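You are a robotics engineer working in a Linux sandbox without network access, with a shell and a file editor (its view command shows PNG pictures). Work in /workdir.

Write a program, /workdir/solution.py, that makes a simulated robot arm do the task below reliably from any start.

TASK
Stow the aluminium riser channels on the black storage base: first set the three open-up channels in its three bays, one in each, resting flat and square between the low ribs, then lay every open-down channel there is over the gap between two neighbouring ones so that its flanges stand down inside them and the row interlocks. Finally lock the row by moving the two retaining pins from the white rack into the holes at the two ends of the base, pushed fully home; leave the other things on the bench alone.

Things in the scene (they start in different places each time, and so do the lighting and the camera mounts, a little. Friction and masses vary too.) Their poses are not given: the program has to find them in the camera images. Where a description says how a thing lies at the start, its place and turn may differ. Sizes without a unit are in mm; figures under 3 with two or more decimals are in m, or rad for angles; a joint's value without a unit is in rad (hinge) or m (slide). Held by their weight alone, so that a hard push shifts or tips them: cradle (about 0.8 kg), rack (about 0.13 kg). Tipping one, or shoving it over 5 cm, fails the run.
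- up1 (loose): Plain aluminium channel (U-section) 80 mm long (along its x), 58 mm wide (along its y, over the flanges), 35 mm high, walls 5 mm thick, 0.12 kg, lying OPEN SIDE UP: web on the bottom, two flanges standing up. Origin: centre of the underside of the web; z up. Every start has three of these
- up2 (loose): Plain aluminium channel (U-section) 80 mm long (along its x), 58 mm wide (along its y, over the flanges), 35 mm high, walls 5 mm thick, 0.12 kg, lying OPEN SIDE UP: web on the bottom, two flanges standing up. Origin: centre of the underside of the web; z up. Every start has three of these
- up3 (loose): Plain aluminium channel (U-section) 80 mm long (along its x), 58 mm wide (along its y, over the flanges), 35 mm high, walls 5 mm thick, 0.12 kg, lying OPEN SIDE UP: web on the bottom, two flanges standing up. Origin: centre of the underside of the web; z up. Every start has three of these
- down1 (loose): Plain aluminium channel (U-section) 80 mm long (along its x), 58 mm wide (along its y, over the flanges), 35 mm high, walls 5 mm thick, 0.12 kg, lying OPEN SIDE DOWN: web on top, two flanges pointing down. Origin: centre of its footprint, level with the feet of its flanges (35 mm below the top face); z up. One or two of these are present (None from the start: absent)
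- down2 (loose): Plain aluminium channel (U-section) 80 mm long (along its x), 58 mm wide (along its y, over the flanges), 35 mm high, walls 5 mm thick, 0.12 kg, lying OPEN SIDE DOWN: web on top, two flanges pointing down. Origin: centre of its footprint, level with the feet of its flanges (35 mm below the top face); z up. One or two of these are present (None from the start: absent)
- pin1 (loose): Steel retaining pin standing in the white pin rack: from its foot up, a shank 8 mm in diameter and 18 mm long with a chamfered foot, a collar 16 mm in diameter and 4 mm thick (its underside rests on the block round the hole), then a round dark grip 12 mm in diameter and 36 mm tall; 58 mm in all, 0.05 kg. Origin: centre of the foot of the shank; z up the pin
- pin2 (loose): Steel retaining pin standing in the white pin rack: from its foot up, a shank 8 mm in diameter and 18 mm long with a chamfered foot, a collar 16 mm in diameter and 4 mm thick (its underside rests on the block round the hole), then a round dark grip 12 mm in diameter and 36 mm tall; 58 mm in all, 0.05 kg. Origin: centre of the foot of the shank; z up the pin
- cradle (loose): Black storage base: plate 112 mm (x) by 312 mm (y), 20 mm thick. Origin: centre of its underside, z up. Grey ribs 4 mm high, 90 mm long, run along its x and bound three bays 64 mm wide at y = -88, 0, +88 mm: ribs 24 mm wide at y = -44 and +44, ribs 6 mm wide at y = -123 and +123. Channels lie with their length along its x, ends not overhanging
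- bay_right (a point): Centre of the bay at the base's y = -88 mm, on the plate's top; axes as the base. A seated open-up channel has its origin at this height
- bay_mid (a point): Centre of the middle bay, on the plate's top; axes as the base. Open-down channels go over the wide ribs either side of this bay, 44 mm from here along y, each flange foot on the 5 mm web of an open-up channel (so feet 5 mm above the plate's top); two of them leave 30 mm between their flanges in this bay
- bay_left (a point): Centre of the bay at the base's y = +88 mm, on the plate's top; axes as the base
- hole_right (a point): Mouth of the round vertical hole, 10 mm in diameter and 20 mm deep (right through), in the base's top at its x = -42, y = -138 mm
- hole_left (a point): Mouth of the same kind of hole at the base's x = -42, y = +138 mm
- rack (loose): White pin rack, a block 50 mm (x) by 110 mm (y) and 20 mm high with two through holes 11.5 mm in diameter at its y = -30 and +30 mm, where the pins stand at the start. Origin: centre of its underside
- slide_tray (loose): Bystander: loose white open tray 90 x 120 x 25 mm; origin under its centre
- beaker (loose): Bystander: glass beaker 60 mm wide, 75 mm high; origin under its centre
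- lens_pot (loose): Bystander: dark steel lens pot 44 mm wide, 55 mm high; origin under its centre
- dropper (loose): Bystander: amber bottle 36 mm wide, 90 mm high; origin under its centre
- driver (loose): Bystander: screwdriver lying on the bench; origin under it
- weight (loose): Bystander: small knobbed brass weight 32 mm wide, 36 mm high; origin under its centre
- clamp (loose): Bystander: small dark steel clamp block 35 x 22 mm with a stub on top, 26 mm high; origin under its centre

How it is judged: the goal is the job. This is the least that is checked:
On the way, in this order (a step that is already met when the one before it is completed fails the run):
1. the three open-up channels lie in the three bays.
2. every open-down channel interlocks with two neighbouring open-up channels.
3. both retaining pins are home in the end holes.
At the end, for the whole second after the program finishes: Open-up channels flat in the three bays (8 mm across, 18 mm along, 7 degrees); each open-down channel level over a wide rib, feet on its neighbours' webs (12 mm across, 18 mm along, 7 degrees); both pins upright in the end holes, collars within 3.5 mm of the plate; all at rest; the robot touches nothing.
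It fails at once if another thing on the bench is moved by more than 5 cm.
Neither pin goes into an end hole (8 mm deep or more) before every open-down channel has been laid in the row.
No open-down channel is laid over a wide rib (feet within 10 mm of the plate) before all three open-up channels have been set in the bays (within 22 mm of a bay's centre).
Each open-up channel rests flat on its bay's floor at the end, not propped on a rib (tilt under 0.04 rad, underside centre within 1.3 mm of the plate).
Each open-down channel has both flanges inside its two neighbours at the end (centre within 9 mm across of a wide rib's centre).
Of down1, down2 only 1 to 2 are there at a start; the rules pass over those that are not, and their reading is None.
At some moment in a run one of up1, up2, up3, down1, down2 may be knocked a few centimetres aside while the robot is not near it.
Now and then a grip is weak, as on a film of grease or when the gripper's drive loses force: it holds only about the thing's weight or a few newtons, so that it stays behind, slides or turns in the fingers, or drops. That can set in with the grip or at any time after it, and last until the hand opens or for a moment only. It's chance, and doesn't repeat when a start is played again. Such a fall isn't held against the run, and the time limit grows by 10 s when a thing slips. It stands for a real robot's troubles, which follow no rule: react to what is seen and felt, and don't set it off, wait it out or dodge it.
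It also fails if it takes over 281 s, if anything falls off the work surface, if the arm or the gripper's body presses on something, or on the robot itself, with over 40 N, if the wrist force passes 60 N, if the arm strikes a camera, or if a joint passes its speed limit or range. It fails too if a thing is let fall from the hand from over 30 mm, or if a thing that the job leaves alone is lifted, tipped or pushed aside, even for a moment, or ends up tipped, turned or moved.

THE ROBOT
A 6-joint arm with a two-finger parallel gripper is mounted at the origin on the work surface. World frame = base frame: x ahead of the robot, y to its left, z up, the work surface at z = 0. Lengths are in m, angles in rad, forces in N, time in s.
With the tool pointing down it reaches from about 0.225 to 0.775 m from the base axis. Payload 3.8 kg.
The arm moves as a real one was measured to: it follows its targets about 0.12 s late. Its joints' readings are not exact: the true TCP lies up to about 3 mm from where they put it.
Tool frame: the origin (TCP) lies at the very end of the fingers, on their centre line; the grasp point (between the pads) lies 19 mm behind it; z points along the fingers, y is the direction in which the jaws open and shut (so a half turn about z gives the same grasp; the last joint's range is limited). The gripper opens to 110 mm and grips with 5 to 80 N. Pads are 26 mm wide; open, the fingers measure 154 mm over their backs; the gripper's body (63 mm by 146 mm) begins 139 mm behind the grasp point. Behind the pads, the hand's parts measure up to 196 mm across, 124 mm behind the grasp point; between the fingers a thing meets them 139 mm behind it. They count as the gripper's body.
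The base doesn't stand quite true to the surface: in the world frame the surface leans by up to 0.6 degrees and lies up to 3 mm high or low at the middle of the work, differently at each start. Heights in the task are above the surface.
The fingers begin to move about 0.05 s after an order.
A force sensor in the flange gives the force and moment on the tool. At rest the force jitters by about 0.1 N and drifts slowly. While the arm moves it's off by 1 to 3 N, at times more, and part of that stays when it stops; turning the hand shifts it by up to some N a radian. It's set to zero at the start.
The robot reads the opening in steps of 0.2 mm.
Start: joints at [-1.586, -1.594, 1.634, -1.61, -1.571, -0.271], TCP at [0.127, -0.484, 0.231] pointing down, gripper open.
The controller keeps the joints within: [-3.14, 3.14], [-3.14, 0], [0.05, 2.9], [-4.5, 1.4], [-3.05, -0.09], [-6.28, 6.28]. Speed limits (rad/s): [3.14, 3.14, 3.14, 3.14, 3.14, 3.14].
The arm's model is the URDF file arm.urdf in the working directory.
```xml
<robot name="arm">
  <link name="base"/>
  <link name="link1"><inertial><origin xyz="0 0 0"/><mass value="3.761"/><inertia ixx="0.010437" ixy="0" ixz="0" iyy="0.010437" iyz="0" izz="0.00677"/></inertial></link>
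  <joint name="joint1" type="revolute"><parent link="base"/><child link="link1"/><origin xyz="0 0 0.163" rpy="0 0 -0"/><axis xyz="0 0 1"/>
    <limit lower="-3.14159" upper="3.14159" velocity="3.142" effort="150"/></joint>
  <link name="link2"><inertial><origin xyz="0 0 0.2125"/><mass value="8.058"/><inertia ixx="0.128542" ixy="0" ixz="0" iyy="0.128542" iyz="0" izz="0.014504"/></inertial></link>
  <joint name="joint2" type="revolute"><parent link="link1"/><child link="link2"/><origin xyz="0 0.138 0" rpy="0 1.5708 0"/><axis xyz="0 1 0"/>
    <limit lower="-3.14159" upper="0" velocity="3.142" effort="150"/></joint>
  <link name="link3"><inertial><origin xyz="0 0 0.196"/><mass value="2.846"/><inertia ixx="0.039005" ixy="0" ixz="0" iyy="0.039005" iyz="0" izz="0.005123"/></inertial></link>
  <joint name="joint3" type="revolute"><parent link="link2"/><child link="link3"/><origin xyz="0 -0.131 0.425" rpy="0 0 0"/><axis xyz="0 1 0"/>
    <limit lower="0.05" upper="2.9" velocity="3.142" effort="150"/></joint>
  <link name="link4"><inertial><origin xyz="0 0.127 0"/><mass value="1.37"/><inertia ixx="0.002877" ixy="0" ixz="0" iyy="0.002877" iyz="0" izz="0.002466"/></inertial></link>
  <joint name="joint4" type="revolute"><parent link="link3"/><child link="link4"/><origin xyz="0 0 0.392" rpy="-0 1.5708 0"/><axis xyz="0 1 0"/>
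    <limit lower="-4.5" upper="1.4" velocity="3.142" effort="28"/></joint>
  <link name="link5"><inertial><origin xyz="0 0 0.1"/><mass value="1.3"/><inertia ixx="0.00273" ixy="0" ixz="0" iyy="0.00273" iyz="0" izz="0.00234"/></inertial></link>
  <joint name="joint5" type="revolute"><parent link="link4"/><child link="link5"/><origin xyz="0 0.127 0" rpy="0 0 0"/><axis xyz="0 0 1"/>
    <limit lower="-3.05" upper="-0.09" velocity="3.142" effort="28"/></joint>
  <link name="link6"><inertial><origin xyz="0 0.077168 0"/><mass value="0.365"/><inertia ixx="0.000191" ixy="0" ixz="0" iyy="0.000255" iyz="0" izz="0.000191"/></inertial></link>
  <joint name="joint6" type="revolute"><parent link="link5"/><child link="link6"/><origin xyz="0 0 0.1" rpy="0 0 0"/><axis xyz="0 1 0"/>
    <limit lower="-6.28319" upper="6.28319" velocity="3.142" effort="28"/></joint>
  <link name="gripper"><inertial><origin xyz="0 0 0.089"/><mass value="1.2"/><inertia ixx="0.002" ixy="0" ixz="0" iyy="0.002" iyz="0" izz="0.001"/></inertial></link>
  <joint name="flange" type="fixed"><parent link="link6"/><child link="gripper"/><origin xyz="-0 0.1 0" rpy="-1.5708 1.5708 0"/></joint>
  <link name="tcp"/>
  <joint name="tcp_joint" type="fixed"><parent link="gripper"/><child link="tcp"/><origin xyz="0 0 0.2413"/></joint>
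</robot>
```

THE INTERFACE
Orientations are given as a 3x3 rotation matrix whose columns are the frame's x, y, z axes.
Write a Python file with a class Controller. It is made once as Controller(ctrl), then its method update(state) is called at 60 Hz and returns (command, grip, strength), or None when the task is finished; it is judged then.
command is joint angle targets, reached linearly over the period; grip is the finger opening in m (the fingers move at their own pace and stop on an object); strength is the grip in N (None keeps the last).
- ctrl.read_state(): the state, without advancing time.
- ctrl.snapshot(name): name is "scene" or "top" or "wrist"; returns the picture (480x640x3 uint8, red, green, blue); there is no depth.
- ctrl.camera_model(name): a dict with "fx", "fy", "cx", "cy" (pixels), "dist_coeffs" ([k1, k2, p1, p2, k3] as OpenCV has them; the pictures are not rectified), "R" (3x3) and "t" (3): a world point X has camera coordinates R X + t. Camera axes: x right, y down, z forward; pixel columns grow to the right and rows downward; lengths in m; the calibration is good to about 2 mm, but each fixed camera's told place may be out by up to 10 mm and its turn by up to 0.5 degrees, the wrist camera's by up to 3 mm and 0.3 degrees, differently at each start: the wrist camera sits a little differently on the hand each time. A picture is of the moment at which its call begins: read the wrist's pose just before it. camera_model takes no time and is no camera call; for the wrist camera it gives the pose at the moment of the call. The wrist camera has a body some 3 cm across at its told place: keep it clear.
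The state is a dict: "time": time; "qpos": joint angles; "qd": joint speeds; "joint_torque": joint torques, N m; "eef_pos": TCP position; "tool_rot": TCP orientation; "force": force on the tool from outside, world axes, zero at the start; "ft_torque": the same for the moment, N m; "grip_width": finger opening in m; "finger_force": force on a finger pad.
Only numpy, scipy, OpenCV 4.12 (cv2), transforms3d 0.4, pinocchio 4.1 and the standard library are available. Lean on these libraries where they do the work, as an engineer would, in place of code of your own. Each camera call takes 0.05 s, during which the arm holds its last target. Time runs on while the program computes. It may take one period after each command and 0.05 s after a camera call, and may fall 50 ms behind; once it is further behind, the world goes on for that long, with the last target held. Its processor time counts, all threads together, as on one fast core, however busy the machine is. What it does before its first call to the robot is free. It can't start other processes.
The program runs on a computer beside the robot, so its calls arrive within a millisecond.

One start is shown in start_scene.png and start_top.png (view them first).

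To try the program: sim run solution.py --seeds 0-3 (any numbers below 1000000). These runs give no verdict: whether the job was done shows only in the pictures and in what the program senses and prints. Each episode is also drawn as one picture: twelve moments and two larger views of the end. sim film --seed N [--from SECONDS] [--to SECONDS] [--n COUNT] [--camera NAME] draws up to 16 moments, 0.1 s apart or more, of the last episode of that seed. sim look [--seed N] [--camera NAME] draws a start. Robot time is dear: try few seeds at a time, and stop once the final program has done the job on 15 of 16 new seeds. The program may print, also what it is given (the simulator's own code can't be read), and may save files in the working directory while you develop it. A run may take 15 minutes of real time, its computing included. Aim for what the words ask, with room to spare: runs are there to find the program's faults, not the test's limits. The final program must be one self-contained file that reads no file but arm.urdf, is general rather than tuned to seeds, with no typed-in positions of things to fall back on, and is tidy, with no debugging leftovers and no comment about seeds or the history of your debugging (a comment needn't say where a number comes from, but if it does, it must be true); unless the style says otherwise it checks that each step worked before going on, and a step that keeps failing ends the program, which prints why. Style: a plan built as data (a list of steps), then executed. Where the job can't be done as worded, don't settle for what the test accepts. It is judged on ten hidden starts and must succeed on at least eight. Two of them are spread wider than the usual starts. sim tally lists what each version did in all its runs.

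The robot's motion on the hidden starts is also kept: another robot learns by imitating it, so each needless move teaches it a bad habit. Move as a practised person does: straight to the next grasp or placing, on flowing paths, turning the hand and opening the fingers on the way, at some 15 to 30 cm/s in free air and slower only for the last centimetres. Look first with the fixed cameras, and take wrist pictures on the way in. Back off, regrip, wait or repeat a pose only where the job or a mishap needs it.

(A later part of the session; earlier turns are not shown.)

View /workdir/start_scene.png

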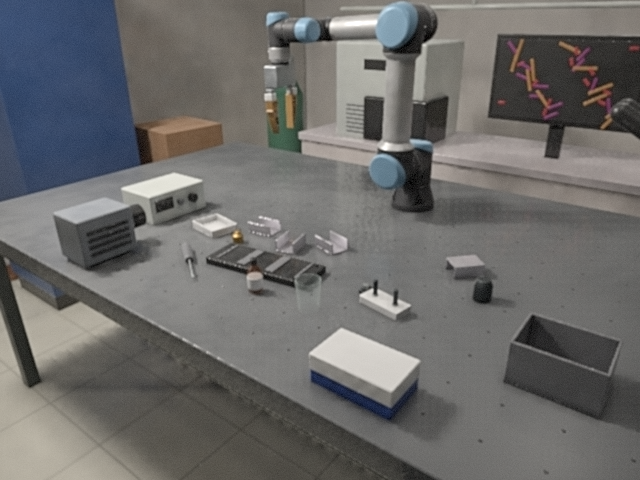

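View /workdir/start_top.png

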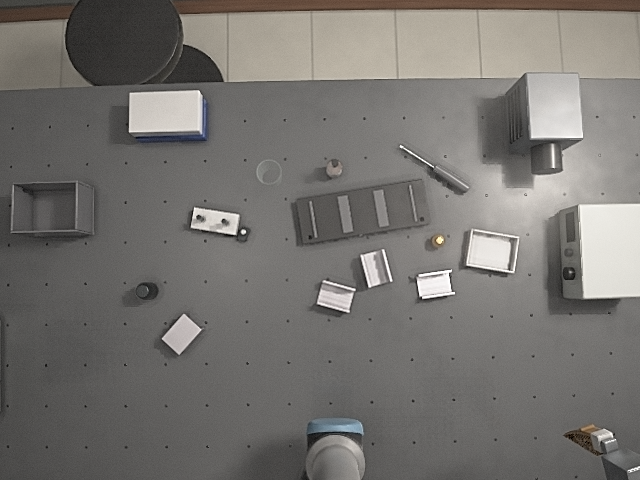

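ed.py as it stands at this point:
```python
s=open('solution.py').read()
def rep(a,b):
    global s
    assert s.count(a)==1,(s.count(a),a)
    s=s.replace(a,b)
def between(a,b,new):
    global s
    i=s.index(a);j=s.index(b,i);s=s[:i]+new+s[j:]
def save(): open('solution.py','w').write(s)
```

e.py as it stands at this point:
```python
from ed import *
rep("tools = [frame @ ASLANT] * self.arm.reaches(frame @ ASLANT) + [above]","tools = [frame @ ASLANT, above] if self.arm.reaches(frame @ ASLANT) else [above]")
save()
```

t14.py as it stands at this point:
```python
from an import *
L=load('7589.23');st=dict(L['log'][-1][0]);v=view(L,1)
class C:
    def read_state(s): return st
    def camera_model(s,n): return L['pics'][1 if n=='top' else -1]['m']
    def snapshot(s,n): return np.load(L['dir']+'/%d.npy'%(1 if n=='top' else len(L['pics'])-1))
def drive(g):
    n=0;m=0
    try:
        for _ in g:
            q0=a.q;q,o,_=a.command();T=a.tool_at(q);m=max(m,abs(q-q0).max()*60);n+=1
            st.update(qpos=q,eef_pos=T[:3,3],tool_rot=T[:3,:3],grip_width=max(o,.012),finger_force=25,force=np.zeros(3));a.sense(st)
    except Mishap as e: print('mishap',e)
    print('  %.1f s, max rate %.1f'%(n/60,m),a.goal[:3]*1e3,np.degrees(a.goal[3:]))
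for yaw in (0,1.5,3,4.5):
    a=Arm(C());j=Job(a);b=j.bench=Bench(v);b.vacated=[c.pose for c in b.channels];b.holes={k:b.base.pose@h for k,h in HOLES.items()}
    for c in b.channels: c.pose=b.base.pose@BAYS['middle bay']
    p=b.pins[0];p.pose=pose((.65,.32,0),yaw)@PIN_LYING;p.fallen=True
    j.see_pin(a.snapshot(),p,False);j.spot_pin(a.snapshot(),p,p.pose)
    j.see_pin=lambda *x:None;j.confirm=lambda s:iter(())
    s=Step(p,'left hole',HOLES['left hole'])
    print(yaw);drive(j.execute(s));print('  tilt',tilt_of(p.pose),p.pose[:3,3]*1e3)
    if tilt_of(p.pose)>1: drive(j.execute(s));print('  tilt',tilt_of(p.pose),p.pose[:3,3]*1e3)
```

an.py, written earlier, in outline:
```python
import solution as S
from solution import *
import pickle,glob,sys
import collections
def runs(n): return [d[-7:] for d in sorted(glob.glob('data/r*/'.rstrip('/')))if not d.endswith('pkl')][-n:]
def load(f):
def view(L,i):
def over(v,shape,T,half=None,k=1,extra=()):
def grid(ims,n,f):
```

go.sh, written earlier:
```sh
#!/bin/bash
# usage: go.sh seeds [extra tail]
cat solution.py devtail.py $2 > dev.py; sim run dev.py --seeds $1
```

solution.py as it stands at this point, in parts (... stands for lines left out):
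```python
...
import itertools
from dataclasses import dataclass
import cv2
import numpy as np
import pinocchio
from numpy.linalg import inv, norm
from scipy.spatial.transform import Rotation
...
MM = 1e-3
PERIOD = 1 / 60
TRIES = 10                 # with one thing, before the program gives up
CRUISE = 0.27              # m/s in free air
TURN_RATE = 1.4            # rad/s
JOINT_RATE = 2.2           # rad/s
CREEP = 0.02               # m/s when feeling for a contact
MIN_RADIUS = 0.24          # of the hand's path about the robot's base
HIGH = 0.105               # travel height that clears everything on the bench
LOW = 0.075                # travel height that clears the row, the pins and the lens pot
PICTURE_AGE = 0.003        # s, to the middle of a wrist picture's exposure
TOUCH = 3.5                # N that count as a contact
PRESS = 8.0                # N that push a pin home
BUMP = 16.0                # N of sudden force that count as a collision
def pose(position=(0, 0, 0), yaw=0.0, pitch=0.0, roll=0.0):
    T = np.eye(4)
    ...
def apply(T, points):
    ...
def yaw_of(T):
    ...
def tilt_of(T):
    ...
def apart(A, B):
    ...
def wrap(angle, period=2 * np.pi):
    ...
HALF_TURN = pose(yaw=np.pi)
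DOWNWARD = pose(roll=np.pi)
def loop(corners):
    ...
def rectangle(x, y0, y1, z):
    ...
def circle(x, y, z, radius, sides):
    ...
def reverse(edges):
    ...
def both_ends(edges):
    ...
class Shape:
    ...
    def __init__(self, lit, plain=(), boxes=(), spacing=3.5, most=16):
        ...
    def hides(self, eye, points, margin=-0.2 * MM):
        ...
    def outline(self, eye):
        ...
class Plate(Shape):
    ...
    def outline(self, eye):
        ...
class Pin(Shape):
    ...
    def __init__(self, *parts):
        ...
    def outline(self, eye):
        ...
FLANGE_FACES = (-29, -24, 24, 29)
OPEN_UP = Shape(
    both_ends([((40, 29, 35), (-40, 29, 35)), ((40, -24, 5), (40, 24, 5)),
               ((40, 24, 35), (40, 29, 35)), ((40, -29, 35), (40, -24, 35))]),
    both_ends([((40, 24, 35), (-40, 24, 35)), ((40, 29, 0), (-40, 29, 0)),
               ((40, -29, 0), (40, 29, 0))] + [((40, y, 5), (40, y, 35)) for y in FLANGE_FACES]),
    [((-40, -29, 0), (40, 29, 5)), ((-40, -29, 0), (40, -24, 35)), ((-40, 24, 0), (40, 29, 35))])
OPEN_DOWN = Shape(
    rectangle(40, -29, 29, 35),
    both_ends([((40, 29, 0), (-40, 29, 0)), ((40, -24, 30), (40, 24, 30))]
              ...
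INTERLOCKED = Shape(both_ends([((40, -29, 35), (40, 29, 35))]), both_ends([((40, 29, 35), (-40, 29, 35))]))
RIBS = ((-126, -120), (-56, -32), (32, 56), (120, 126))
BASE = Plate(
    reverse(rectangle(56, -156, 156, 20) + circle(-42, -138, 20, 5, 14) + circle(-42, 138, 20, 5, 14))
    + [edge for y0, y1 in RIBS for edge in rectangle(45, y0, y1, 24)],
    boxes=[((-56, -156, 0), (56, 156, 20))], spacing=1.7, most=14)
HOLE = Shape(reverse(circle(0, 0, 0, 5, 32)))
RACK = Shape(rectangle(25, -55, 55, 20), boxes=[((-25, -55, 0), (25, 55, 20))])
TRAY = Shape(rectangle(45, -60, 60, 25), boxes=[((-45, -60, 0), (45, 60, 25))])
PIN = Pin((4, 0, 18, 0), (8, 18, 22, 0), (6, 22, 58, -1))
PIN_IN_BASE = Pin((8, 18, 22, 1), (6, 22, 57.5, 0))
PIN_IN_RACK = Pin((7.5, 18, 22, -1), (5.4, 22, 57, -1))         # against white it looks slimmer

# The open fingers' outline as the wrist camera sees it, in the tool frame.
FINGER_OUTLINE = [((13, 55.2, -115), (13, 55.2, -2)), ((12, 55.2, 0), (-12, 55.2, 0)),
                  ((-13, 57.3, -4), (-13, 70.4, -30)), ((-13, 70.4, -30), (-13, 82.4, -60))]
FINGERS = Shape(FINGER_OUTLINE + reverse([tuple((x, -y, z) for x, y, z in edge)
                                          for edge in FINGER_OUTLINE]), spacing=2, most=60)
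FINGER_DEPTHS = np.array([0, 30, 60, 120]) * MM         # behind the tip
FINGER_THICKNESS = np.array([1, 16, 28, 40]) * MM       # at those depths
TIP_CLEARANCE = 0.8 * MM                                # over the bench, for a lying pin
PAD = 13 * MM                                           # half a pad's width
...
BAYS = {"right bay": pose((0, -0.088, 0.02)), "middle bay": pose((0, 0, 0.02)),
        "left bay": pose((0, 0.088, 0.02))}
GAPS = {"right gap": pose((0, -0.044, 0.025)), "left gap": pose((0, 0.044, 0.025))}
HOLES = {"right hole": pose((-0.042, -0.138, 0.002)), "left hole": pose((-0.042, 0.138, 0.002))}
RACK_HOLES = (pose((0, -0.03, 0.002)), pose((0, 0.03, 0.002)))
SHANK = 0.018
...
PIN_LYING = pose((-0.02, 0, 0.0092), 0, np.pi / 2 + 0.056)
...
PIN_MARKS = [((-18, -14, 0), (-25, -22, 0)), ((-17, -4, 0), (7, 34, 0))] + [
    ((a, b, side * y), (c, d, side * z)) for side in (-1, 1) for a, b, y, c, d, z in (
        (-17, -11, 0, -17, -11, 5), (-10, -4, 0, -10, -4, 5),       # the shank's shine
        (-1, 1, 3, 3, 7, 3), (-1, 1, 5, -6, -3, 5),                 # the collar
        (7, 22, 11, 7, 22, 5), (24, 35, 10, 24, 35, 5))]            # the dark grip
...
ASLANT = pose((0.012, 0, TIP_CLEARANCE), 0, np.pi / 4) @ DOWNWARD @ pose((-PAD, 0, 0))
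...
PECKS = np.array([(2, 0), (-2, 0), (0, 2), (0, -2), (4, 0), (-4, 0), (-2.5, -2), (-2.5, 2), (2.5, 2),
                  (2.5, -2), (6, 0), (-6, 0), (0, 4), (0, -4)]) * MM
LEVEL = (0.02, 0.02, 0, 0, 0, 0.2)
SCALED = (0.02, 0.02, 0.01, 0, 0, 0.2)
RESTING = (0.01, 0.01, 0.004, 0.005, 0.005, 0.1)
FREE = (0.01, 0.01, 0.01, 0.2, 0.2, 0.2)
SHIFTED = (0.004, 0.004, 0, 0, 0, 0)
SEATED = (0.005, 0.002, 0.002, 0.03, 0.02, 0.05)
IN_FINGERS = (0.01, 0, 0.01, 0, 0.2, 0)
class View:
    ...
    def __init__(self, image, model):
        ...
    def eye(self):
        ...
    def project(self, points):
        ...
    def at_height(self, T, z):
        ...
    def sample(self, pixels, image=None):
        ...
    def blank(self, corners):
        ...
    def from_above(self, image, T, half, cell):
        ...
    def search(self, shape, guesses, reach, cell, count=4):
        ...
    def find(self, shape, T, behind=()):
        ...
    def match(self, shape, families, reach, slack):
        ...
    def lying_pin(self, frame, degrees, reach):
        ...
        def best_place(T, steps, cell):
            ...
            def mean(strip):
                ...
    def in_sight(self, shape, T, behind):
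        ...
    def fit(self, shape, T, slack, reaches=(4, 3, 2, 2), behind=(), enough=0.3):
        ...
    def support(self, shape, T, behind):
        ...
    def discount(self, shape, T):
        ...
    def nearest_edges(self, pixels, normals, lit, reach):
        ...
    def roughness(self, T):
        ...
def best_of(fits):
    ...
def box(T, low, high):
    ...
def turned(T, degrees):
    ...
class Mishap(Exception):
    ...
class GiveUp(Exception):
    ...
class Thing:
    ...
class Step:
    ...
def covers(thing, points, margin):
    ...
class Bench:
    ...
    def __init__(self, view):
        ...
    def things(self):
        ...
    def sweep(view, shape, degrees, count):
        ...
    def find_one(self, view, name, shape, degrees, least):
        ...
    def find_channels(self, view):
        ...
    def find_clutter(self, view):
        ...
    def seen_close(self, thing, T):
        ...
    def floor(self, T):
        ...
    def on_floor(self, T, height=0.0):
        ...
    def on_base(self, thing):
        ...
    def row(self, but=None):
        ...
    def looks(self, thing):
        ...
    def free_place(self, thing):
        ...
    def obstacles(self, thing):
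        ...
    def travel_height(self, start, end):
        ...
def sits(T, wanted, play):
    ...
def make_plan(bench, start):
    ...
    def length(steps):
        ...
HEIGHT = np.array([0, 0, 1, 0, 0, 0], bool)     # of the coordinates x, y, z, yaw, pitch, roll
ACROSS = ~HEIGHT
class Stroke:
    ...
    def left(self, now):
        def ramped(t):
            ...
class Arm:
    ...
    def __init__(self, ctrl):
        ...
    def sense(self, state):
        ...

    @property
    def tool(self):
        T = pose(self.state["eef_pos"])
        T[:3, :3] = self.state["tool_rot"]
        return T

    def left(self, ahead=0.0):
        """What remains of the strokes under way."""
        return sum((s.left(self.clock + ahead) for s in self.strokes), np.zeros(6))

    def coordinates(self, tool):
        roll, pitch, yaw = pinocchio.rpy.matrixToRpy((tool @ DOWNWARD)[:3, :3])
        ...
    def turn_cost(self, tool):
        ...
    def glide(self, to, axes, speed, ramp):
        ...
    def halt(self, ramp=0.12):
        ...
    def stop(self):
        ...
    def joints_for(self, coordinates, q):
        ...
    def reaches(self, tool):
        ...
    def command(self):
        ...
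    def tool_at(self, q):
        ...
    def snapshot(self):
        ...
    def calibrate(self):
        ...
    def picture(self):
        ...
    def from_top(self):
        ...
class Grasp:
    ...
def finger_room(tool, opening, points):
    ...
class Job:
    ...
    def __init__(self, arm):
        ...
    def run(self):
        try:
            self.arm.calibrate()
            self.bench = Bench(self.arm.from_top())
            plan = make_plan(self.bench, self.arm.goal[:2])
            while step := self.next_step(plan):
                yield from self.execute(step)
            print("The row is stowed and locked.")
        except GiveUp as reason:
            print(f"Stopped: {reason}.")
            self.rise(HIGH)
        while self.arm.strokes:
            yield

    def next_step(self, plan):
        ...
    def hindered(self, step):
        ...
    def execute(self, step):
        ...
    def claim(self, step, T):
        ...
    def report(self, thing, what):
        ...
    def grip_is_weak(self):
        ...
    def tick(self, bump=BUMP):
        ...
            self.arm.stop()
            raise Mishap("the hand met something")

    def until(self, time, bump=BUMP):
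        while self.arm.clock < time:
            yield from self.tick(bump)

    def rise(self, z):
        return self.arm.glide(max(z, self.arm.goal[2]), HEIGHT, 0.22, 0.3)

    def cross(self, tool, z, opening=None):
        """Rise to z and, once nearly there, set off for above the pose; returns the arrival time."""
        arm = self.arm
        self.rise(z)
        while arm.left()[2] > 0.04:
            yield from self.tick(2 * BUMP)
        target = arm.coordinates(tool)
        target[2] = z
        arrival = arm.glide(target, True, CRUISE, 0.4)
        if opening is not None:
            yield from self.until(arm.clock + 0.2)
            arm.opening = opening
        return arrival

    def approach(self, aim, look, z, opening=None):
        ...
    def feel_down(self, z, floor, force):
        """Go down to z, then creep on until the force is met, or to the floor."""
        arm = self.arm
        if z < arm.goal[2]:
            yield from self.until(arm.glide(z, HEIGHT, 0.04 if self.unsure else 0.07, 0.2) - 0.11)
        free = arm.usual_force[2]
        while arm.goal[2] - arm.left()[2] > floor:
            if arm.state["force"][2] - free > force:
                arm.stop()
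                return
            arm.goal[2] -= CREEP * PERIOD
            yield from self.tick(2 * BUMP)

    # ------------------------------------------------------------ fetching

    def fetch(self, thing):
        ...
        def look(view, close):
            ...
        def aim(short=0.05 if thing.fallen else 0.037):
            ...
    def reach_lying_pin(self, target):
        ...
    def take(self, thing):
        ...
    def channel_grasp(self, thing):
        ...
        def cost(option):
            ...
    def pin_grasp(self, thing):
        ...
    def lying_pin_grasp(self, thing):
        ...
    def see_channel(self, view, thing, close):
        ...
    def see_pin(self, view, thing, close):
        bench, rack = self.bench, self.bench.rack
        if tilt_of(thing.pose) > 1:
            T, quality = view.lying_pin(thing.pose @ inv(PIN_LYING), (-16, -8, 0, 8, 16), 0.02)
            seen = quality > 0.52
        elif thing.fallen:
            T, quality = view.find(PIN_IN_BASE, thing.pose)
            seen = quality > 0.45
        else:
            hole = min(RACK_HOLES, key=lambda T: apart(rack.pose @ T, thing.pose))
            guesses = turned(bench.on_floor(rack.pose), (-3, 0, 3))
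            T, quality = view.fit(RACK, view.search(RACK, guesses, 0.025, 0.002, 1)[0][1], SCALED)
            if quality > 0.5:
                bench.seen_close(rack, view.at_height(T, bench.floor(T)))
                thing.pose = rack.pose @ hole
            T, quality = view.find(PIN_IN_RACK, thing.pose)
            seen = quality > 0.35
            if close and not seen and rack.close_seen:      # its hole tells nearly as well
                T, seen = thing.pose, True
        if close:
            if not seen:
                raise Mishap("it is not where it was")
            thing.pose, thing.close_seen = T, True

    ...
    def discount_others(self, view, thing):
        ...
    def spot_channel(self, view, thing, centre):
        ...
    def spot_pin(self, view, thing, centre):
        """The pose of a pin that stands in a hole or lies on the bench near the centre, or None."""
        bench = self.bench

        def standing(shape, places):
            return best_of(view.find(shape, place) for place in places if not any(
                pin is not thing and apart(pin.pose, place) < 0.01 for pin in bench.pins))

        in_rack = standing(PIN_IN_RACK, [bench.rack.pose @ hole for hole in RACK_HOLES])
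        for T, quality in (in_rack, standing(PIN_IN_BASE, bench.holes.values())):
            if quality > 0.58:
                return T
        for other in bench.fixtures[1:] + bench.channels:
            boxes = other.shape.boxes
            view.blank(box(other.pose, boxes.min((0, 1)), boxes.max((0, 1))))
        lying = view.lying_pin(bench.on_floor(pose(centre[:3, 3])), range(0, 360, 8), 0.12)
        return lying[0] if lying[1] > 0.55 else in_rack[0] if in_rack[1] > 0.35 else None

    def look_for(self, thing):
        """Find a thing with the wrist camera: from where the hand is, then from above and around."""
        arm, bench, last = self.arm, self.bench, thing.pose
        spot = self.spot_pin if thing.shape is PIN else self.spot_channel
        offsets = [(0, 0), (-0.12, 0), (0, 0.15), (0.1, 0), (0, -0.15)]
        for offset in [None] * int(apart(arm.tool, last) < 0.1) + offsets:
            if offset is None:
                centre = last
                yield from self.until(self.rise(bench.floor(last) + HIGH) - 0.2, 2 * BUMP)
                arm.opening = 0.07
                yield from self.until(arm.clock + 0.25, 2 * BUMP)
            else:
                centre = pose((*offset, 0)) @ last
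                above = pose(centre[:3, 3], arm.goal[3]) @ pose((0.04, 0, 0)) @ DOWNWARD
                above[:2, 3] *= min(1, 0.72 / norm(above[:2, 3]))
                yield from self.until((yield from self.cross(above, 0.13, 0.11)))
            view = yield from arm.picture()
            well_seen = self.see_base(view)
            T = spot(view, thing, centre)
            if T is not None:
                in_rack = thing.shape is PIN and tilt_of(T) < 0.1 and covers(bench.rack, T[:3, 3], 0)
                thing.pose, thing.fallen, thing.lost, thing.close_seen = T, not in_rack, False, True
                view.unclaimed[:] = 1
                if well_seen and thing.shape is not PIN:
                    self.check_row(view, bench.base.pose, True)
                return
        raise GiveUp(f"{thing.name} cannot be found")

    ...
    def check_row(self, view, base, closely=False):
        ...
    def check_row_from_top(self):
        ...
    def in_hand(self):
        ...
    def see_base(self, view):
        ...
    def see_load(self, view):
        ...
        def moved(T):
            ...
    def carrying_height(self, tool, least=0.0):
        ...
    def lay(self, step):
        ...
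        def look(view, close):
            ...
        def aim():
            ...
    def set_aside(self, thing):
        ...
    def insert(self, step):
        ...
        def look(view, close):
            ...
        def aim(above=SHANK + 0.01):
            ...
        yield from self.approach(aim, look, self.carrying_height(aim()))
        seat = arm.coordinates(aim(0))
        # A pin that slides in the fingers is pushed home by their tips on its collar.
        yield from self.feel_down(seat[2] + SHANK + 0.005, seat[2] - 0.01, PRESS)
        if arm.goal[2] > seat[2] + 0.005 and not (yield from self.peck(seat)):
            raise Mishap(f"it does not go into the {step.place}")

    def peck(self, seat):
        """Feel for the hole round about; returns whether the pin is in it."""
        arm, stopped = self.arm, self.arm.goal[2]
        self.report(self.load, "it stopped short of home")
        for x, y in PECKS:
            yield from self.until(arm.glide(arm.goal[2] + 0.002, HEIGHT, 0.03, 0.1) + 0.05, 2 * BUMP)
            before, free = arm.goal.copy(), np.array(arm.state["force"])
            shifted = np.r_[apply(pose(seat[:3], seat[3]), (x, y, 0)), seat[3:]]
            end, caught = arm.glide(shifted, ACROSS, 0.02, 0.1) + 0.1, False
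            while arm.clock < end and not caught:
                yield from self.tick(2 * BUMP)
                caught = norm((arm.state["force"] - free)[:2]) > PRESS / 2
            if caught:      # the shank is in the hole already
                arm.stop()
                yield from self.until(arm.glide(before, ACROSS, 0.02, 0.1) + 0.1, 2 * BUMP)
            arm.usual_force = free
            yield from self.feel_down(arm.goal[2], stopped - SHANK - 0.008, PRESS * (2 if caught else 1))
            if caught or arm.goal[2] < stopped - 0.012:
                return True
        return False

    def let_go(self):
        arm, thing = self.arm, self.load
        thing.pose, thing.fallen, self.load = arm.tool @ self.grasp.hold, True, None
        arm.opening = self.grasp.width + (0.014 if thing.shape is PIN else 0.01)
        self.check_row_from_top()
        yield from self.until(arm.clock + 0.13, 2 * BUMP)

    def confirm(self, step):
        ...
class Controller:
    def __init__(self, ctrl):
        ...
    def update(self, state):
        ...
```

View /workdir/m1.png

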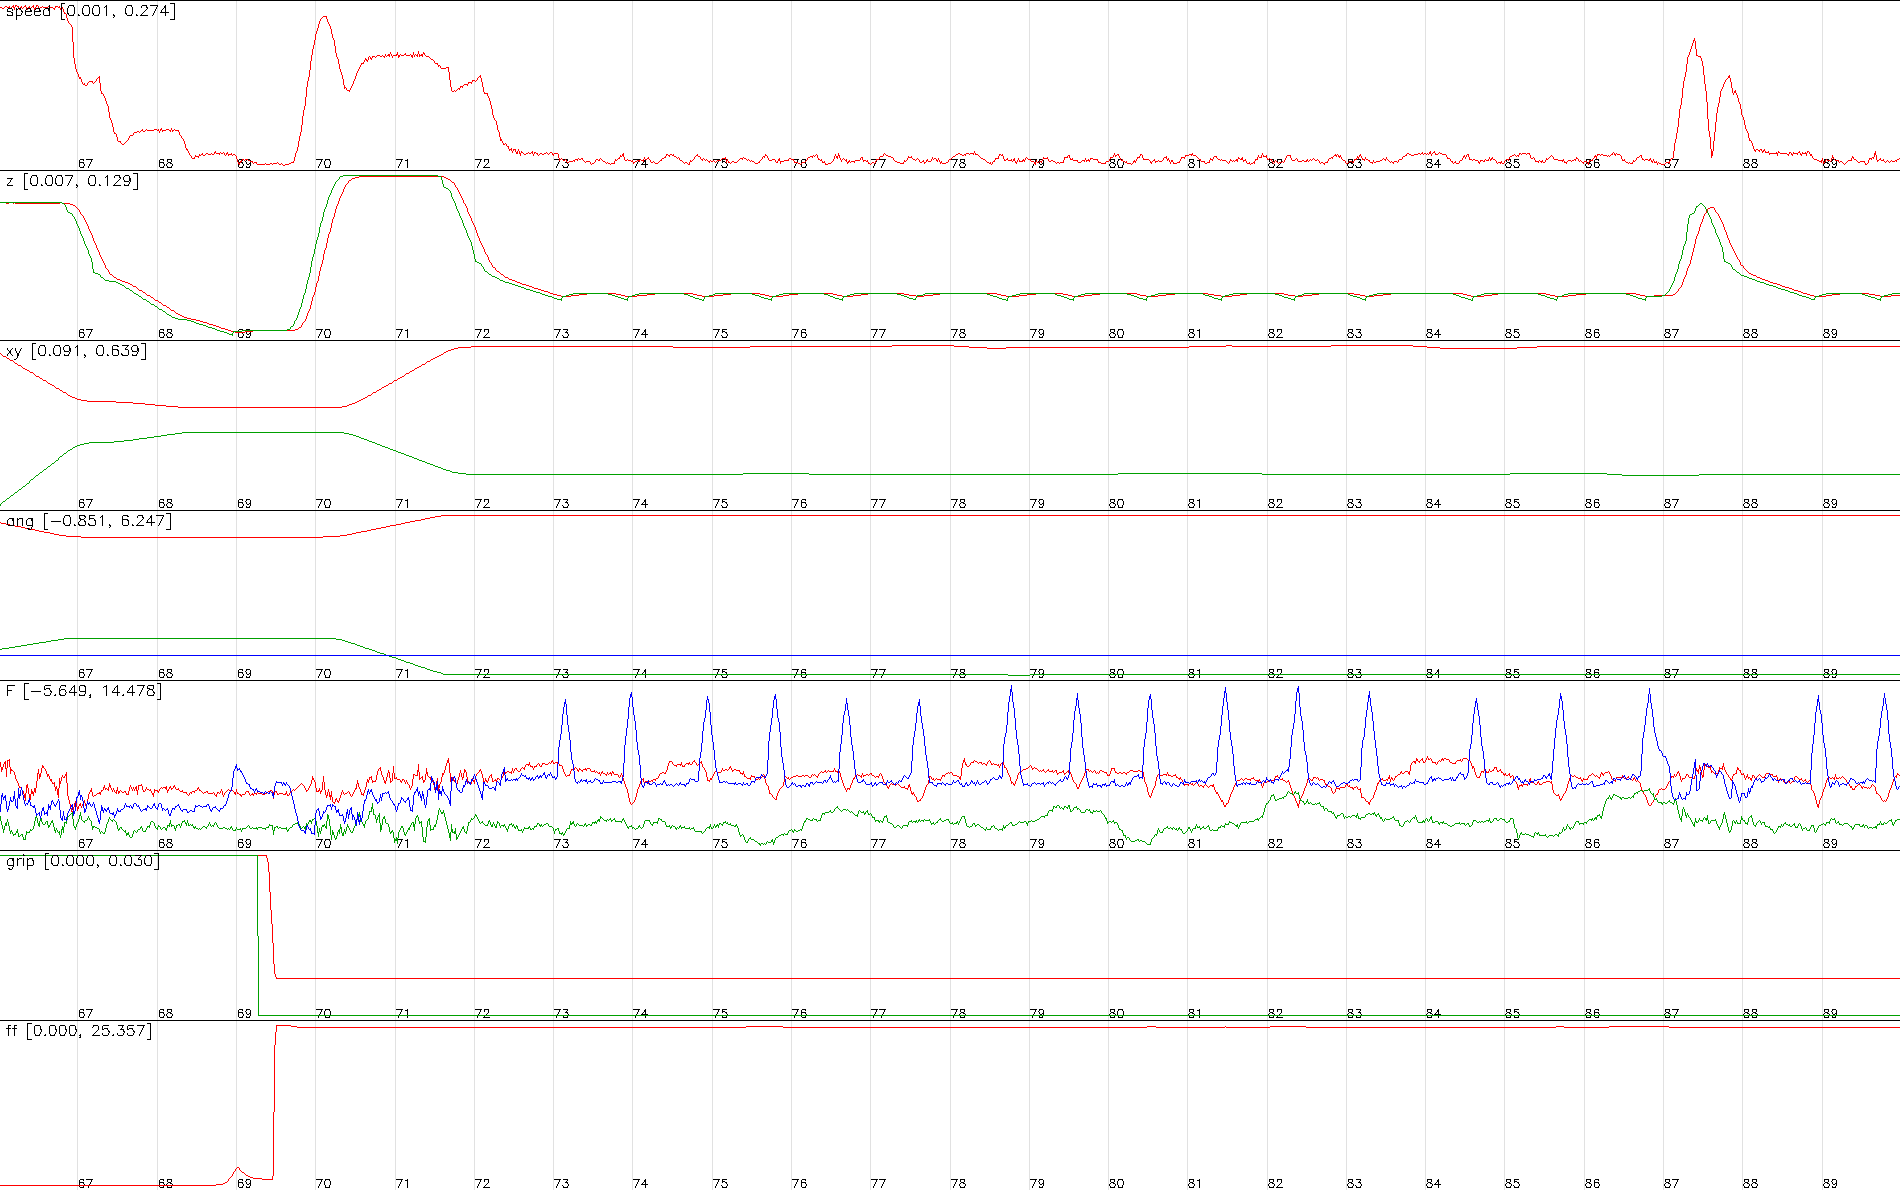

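```bash
cd /workdir && cat > e.py <<'E'
from ed import *
between("    def peck(self","    def let_go",'''    def shank_is_in(self):
        """Lift a little and sway across the pads: a pin that is in its hole resists."""
        arm = self.arm
        yield from self.until(arm.glide(arm.goal[2] + 0.002, HEIGHT, 0.03, 0.1), 2 * BUMP)
        middle, across, felt = arm.goal.copy(), arm.tool[:3, 1], []
        for sway in (0.0035, -0.0035, 0):
            end = arm.glide(middle + np.r_[sway * across, 0, 0, 0], ACROSS, 0.03, 0.1)
            yield from self.until(end + 0.2, 2 * BUMP)
            felt.append(arm.state["force"] @ across)
        return felt[1] - felt[0] > 2.2

    def peck(self, seat):
        """After a pin has stopped short, feel for the hole round about; returns whether it is in."""
        arm, stopped = self.arm, self.arm.goal[2]
        self.report(self.load, "it stopped short of home")
        if (yield from self.shank_is_in()):
            yield from self.feel_down(stopped, seat[2] - 0.01, 1.5 * PRESS)
            return True
        for x, y in PECKS:
            shifted = np.r_[apply(pose(seat[:3], seat[3]), (x, y, 0)), seat[3:]]
            yield from self.until(arm.glide(shifted, ACROSS, 0.02, 0.1) + 0.1, 2 * BUMP)
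            arm.usual_force = np.array(arm.state["force"])
            yield from self.feel_down(arm.goal[2], stopped - SHANK - 0.008, PRESS)
            if arm.goal[2] < stopped - 0.012:
                return True
            yield from self.until(arm.glide(arm.goal[2] + 0.002, HEIGHT, 0.03, 0.1) + 0.05, 2 * BUMP)
        return False

''')
rep('''    def left(self, ahead=0.0):''','''    @property
    def leans(self):
        return tilt_of(self.tool @ DOWNWARD) > 0.3

    def left(self, ahead=0.0):''')
rep("for offset in [None] * int(apart(arm.tool, last) < 0.1) + offsets:","for offset in [None] * int(apart(arm.tool, last) < 0.1 and not arm.leans) + offsets:")
rep('''            yield from self.tick(2 * BUMP)
        view = yield from arm.picture()
        if thing.shape is PIN:''','''            yield from self.tick(2 * BUMP)
        if arm.leans:       # from aslant the measure is too coarse, so it is looked for from above
            thing.lost = True
            return
        view = yield from arm.picture()
        if thing.shape is PIN:''')
between("        in_rack = standing(PIN_IN_RACK","    def look_for",'''        in_rack = standing(PIN_IN_RACK, [bench.rack.pose @ hole for hole in RACK_HOLES])
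        in_base = standing(PIN_IN_BASE, bench.holes.values())
        T, quality = best_of([in_rack, in_base])
        if quality > 0.58:
            return T
        for other in bench.fixtures[1:] + bench.channels:
            boxes = other.shape.boxes
            view.blank(box(other.pose, boxes.min((0, 1)), boxes.max((0, 1))))
        for home in bench.holes.values():
            view.blank(box(home, (-0.008, -0.008, SHANK), (0.008, 0.008, 0.058)))
        lying = view.lying_pin(bench.on_floor(pose(centre[:3, 3])), range(0, 360, 8), 0.12)
        return next((T for (T, quality), least in ((lying, 0.55), (in_rack, 0.35), (in_base, 0.54))
                     if quality > least), None)

''')
rep("""                yield from self.until((yield from self.cross(above, 0.13, 0.11)))
""","""                yield from self.until((yield from self.cross(above, 0.13, 0.11)), 2 * BUMP)
""")
save()
E
python e.py; python t14.py; cat > t15.py <<'E'
from an import *
r=[];B=[];h=[]
for f in runs(40):
    L=load(f)
    if not L['out']: continue
    # normal confirms: PIN_IN_BASE fit alone in its picture
    for i,n,c,A,T,q in L['fits']:
        ns=[x[1] for x in L['fits'] if x[0]==i]
        if n=='PIN_IN_BASE' and 'PIN_IN_RACK' not in ns and i<len(L['pics']) and tilt_of(L['pics'][i]['tool']@DOWNWARD)<.2: B.append(q)
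print(np.sort(B)*100)
E
python t15.py
```

```text
0
  7.7 s, max rate 2.2 [422.6 359.   -5.5] [ 0.  0. -0.]
  tilt 1.626796326794896 [385.6 359.    2.9]
  8.3 s, max rate 5.5 [620.  203.1  14.4] [ -2.4 -48.2  -0. ]
  tilt 0.0 [622.  203.   -8.3]
1.5
  8.1 s, max rate 2.2 [405.6 376.   -5.5] [90.  0. -0.]
  tilt 1.6267963267948962 [405.6 339.    2.9]
  8.8 s, max rate 3.1 [620.  203.1  14.4] [ -2.4 -48.2  -0. ]
  tilt 0.0 [622.  203.   -8.3]
3
  10.8 s, max rate 2.8 [620.  203.1  14.4] [ -2.4 -48.2  -0. ]
  tilt 0.0 [622.  203.   -8.3]
4.5
  9.2 s, max rate 4.0 [620.  203.1  14.4] [ -2.4 -48.2  -0. ]
  tilt 0.0 [622.  203.   -8.3]
[68.1 72.4 73.2 73.4 73.8 74.3 75.1 76.2 78.7 79.9 80.6 80.6 82.3]
```

```bash
cd /workdir && cat t1.py | head -30; cat > t16.py <<'E'
from an import *
L=load('7829.63');v=view(L,1);im=v.rgb.copy();im[v.clear<.5]//=2
im=cv2.resize(im,None,fx=2,fy=2);import sol_v9
P=[]
for f in sorted(glob.glob('data/s*.pkl')):
    d=pickle.load(open(f,'rb'));P.append(d)
print(type(P[0]), P[0].keys() if isinstance(P[0],dict) else len(P[0]))
E
python t16.py
```

```text
from solution import *
import pickle,glob,time
D=[pickle.load(open(f,'rb')) for f in sorted(glob.glob('data/s*.pkl'))]
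ims=[]
for k,d in enumerate(D):
    v=View(d['top'],d['top_m']);t=time.time();b=Bench(v);t=time.time()-t
    im=v.rgb.copy()
    for u in v.project(b.clutter): cv2.circle(im,tuple(np.rint(u).astype(int).tolist()),0,(255,0,255))
    for th in b.things:
        c={OPEN_UP:(0,255,0),OPEN_DOWN:(255,0,0)}.get(th.shape,(0,200,255))
        p,_,l=th.shape.outline(apply(inv(th.pose),v.eye))
        for u in v.project(apply(th.pose,p[l])): cv2.circle(im,tuple(np.rint(u).astype(int).tolist()),0,c)
    ims.append(im[110:410,60:580,::-1]);print(k,'%.1f'%t,len(b.channels),len(b.clutter),'%.2f'%v.fit(BASE,b.base.pose,LEVEL,(2,))[1],round(np.degrees(yaw_of(b.base.pose))),end=' | ')
for k in range(2): cv2.imwrite(f'm{k}.png',np.vstack([np.hstack(ims[k*20+i:k*20+i+4]) for i in range(0,20,4)]))
<class 'dict'> dict_keys(['st', 'top_m', 'top', 'scene_m', 'scene', 'wrist_m', 'wrist'])
```

```bash
cd /workdir && cat > t16.py <<'E'
from an import *
L=load('7829.63');v=view(L,1);im=v.rgb.copy();im[v.clear<.5]//=2
im=cv2.resize(im,None,fx=2,fy=2);R=collections.defaultdict(list)
for f in sorted(glob.glob('data/s*.pkl')):
    d=pickle.load(open(f,'rb'));w=View(d['top'],d['top_m']);w.clear=v.clear;b=Bench(w)
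    for th in b.fixtures+b.channels:
        c={OPEN_UP:(0,255,0),OPEN_DOWN:(255,0,0),BASE:(0,0,255)}.get(th.shape,(0,200,255))
        R[th.name[:9]].append([*th.pose[:2,3]*1e3,np.degrees(yaw_of(th.pose))])
        cv2.circle(im,tuple(np.rint(2*v.project(th.pose[:3,3])).astype(int).tolist()),4,c,-1)
for k,a in R.items(): print(k,len(a),np.min(a,0),np.max(a,0))
cv2.imwrite('m0.png',im[:,:,::-1])
E
python t16.py
```

View /workdir/m0.png

```text
base 40 [ 595.6 -127.3   -8.7] [708.1 125.3   7.7]
rack 40 [ 445.   213.6 -179.4] [665.9 458.7 179.1]
tray 40 [ 554.8 -474.8 -179.5] [ 699.5 -220.1  178.4]
open-up c 120 [ 322.7 -422.7   -0.8] [563.2 429.5 177.5]
open-down 54 [ 326.3 -375.2    0.9] [570.4 420.6 170.9]
```

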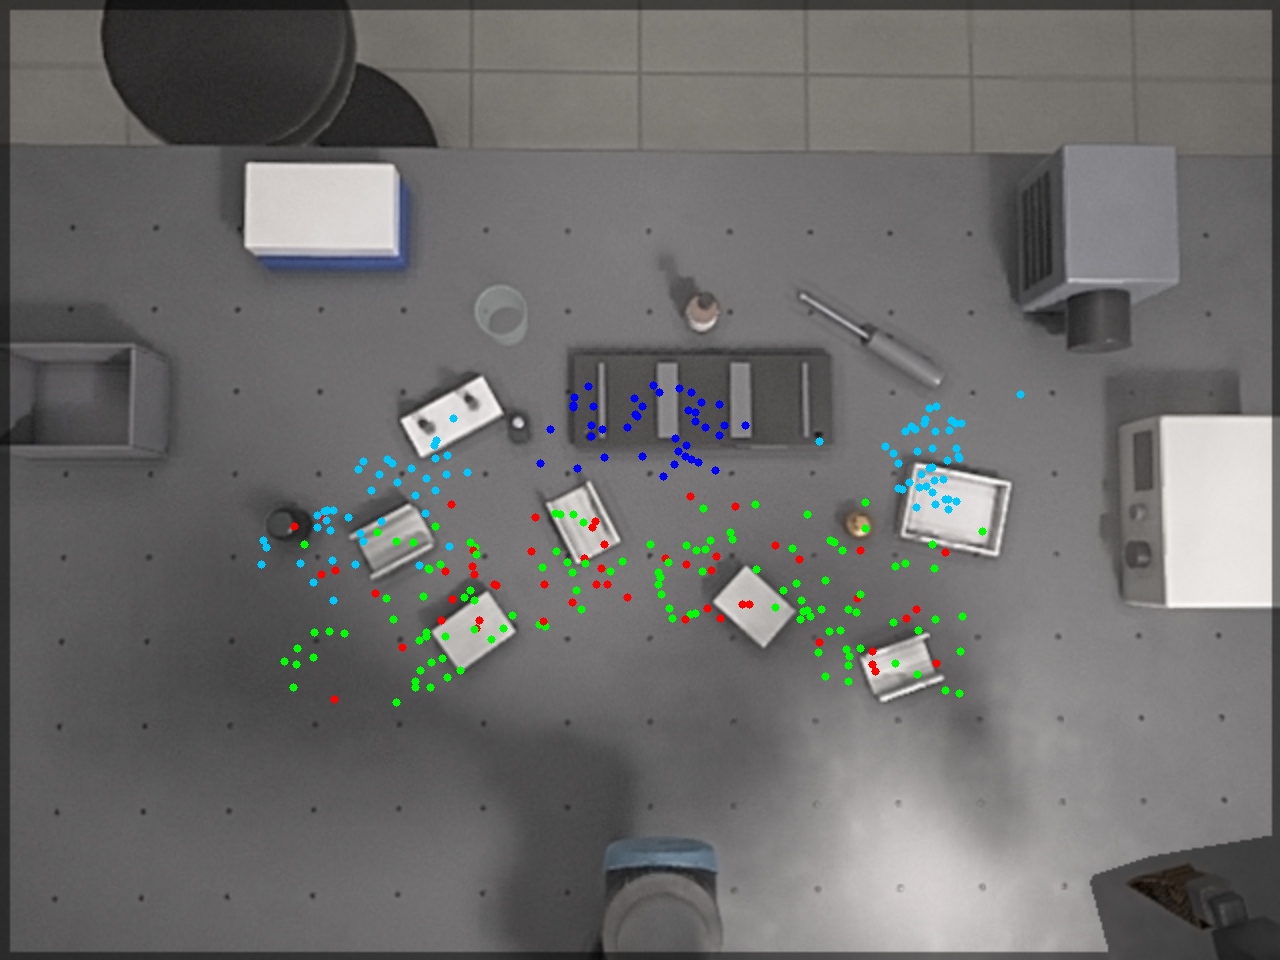

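```bash
cd /workdir && cat > e.py <<'E'
from ed import *
rep("""                yield from self.execute(step)
            print(""","""                yield from self.execute(step)
                if self.next_step(plan) is None:
                    yield from self.come_to_rest()
                    self.check_row_from_top()
            print(""")
rep("""            self.rise(HIGH)
        while self.arm.strokes:
            yield
""","""            self.rise(HIGH)
            yield from self.come_to_rest()
""")
rep("""    def rise(self, z):""","""    def come_to_rest(self):
        while self.arm.strokes:
            yield

    def rise(self, z):""")
save()
E
python e.py; awk 'length>100{print FILENAME":"NR": "length": "$0}' solution.py; python - <<'E'
import re,collections
s=open('/workdir/solution.py').read()
names=re.findall(r'^\s*(?:def|class) (\w+)',s,re.M)+re.findall(r'^([A-Z_]+) =',s,re.M)+re.findall(r'self\.(\w+) =',s)
print([n for n in set(names) if len(re.findall(r'\b'+n+r'\b',s))<2])
E
./go.sh 100-103 2>&1 | cut -c1-200
```

```text
solution.py:194: 107: INTERLOCKED = Shape(both_ends([((40, -29, 35), (40, 29, 35))]), both_ends([((40, 29, 35), (-40, 29, 35))]))
solution.py:197: 102:     reverse(rectangle(56, -156, 156, 20) + circle(-42, -138, 20, 5, 14) + circle(-42, 138, 20, 5, 14))
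solution.py:235: 101: PECKS = np.array([(2, 0), (-2, 0), (0, 2), (0, -2), (4, 0), (-4, 0), (-2.5, -2), (-2.5, 2), (2.5, 2),
solution.py:341: 102:         found = sorted((f for guesses in families for f in self.search(shape, guesses, reach, 0.002)),
solution.py:343: 103:         return best_of(self.fit(shape, T, slack, enough=0.8) for _, T in found[:2 * len(families) + 2])
solution.py:351: 101:             image, clear = (self.from_above(i, T, steps + border, cell) for i in (shade, self.clear))
solution.py:364: 102:             return T @ pose(((i - steps) * cell, (j - steps) * cell, 0)), most ** (1 / len(PIN_MARKS))
solution.py:417: 101:         """Share found of a channel's either end or of its sides, whichever is least; 1 if unseen."""
solution.py:419: 108:         groups = [lit & g for g in (tangents[:, 1] > 0.5, tangents[:, 1] < -0.5, abs(tangents[:, 0]) > 0.5)]
solution.py:443: 104:         offsets = steps[pick[1]] + (before - after) / np.minimum(4 * (before - 2 * peak + after), -1e-6)
solution.py:557: 106:                 + [Thing(f"open-down channel {k + 1}", OPEN_DOWN, f[2]) for k, f in enumerate(found[3:])])
solution.py:614: 103:             if any(abs(y - gap[1, 3]) < 0.008 and abs(z - gap[2, 3]) < 0.006 for gap in GAPS.values()):
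solution.py:758: 101:         return np.clip(q, self.model.lowerPositionLimit + 0.03, self.model.upperPositionLimit - 0.03)
solution.py:773: 106:         self.q = self.q + step / max(1, np.abs(step).max() / (JOINT_RATE * (self.clock - self.commanded)))
solution.py:882: 103:         """Whether the load cannot go in: a pin is held crosswise, or a stray channel is in the way."""
solution.py:967: 101:         """Rise to z and, once nearly there, set off for above the pose; returns the arrival time."""
solution.py:994: 103:         if norm(arm.left()[:2]) > 0.025 or norm(arm.left()[3:]) > 0.25:     # far off: stay up a moment
solution.py:1058: 104:         yield from self.until(arm.glide(arm.goal[2] + TIP_CLEARANCE, HEIGHT, 0.02, 0.1) + 0.1, 2 * BUMP)
solution.py:1061: 102:         """Close on the thing and start to lift. If the grip feels weak, put it back and grip anew."""
solution.py:1110: 102:         above = min((frame @ pose((0.017, 0, TIP_CLEARANCE), turn) @ DOWNWARD for turn in (0, np.pi)),
solution.py:1160: 105:                 T, quality = view.fit(other.shape, other.pose, RESTING, (6, 4, 2), self.bench.row(other))
solution.py:1170: 111:             T, quality = best_of(view.fit(INTERLOCKED, gap @ pose((slid, 0, 0)), SEATED, (6, 3, 2), enough=0.7)
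solution.py:1177: 105:         for heights, tilts, least in (((0, 0.022), tilts[:1], 0.8), ((0.01, 0.035, 0.055), tilts, 0.68)):
solution.py:1211: 101:         """Find a thing with the wrist camera: from where the hand is, then from above and around."""
solution.py:1230: 101:                 in_rack = thing.shape is PIN and tilt_of(T) < 0.1 and covers(bench.rack, T[:3, 3], 0)
solution.py:1249: 111:                                          and apart(other.pose, thing.pose) < 0.07 for other in bench.channels):
solution.py:1283: 102:             guess = view.search(BASE, turned(base.pose, (-3, -1.5, 0, 1.5, 3)), 0.035, 0.002, 1)[0][1]
solution.py:1310: 106:         """For the hand, on its way to this pose, with the underside of the load no lower than `least`."""
solution.py:1346: 102:             places = [T @ PIN_LYING for T in [T for T in frames if arm.reaches(T @ ASLANT)] or frames]
solution.py:1359: 104:         turns = (0, -np.sign(step.slot[1, 3]) * np.pi / 2, np.pi) if aslant else (-np.pi / 2, np.pi / 2)
solution.py:1366: 111:                 mouth, quality = view.find(HOLE, home @ pose((0, 0, SHANK)), self.bench.row() + self.in_hand())
solution.py:1392: 101:         """After a pin has stopped short, feel for the hole round about; returns whether it is in."""
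solution.py:1405: 101:             yield from self.until(arm.glide(arm.goal[2] + 0.002, HEIGHT, 0.03, 0.1) + 0.05, 2 * BUMP)
solution.py:1430: 107:             T, quality = view.fit(bench.looks(thing)[0], bench.base.pose @ step.slot, SEATED, (6, 3, 2, 2))
['Controller', 'update']
seed 100: ran (41.51 s, 1.01 s of it while the program computed)
  peaks (forces smoothed over 0.04 s; joint_speed as a share of its limit): {'wrist_N': 15.19, 'joint_speed': 0.55}
  printed:
       [8599.83]
    The row is stowed and locked.
seed 101: ran (50.76 s, 3.19 s of it while the program computed)
  peaks (forces smoothed over 0.04 s; joint_speed as a share of its limit): {'wrist_N': 18.41, 'joint_speed': 0.49}
  printed:
       [8599.15]
    33.0 s, open-up channel 1: it has come out of its place.
    33.0 s, pin 1: it must wait until the row is put right.
    Stopped: open-up channel 1 cannot be found.
seed 102: ran (56.54 s, 1.36 s of it while the program computed)
  peaks (forces smoothed over 0.04 s; joint_speed as a share of its limit): {'wrist_N': 13.56, 'joint_speed': 0.43}
  printed:
       [8599.61]
    12.3 s, open-up channel 1: it has come out of its place.
    The row is stowed and locked.
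seed 103: ran (39.97 s, 0.98 s of it while the program computed)
  peaks (forces smoothed over 0.04 s; joint_speed as a share of its limit): {'wrist_N': 16.39, 'joint_speed': 0.49}
  printed:
       [8599.96]
    27.2 s, pin 2: the grip feels weak.
       [weak 9.7 N at 27.20 pin 2]
    The row is stowed and locked.
seed 100 drawn, picture: /workdir/pics/film_83_100.png
seed 101 drawn, picture: /workdir/pics/film_83_101.png
seed 102 drawn, picture: /workdir/pics/film_83_102.png
seed 103 drawn, picture: /workdir/pics/film_83_103.png
4 run
```

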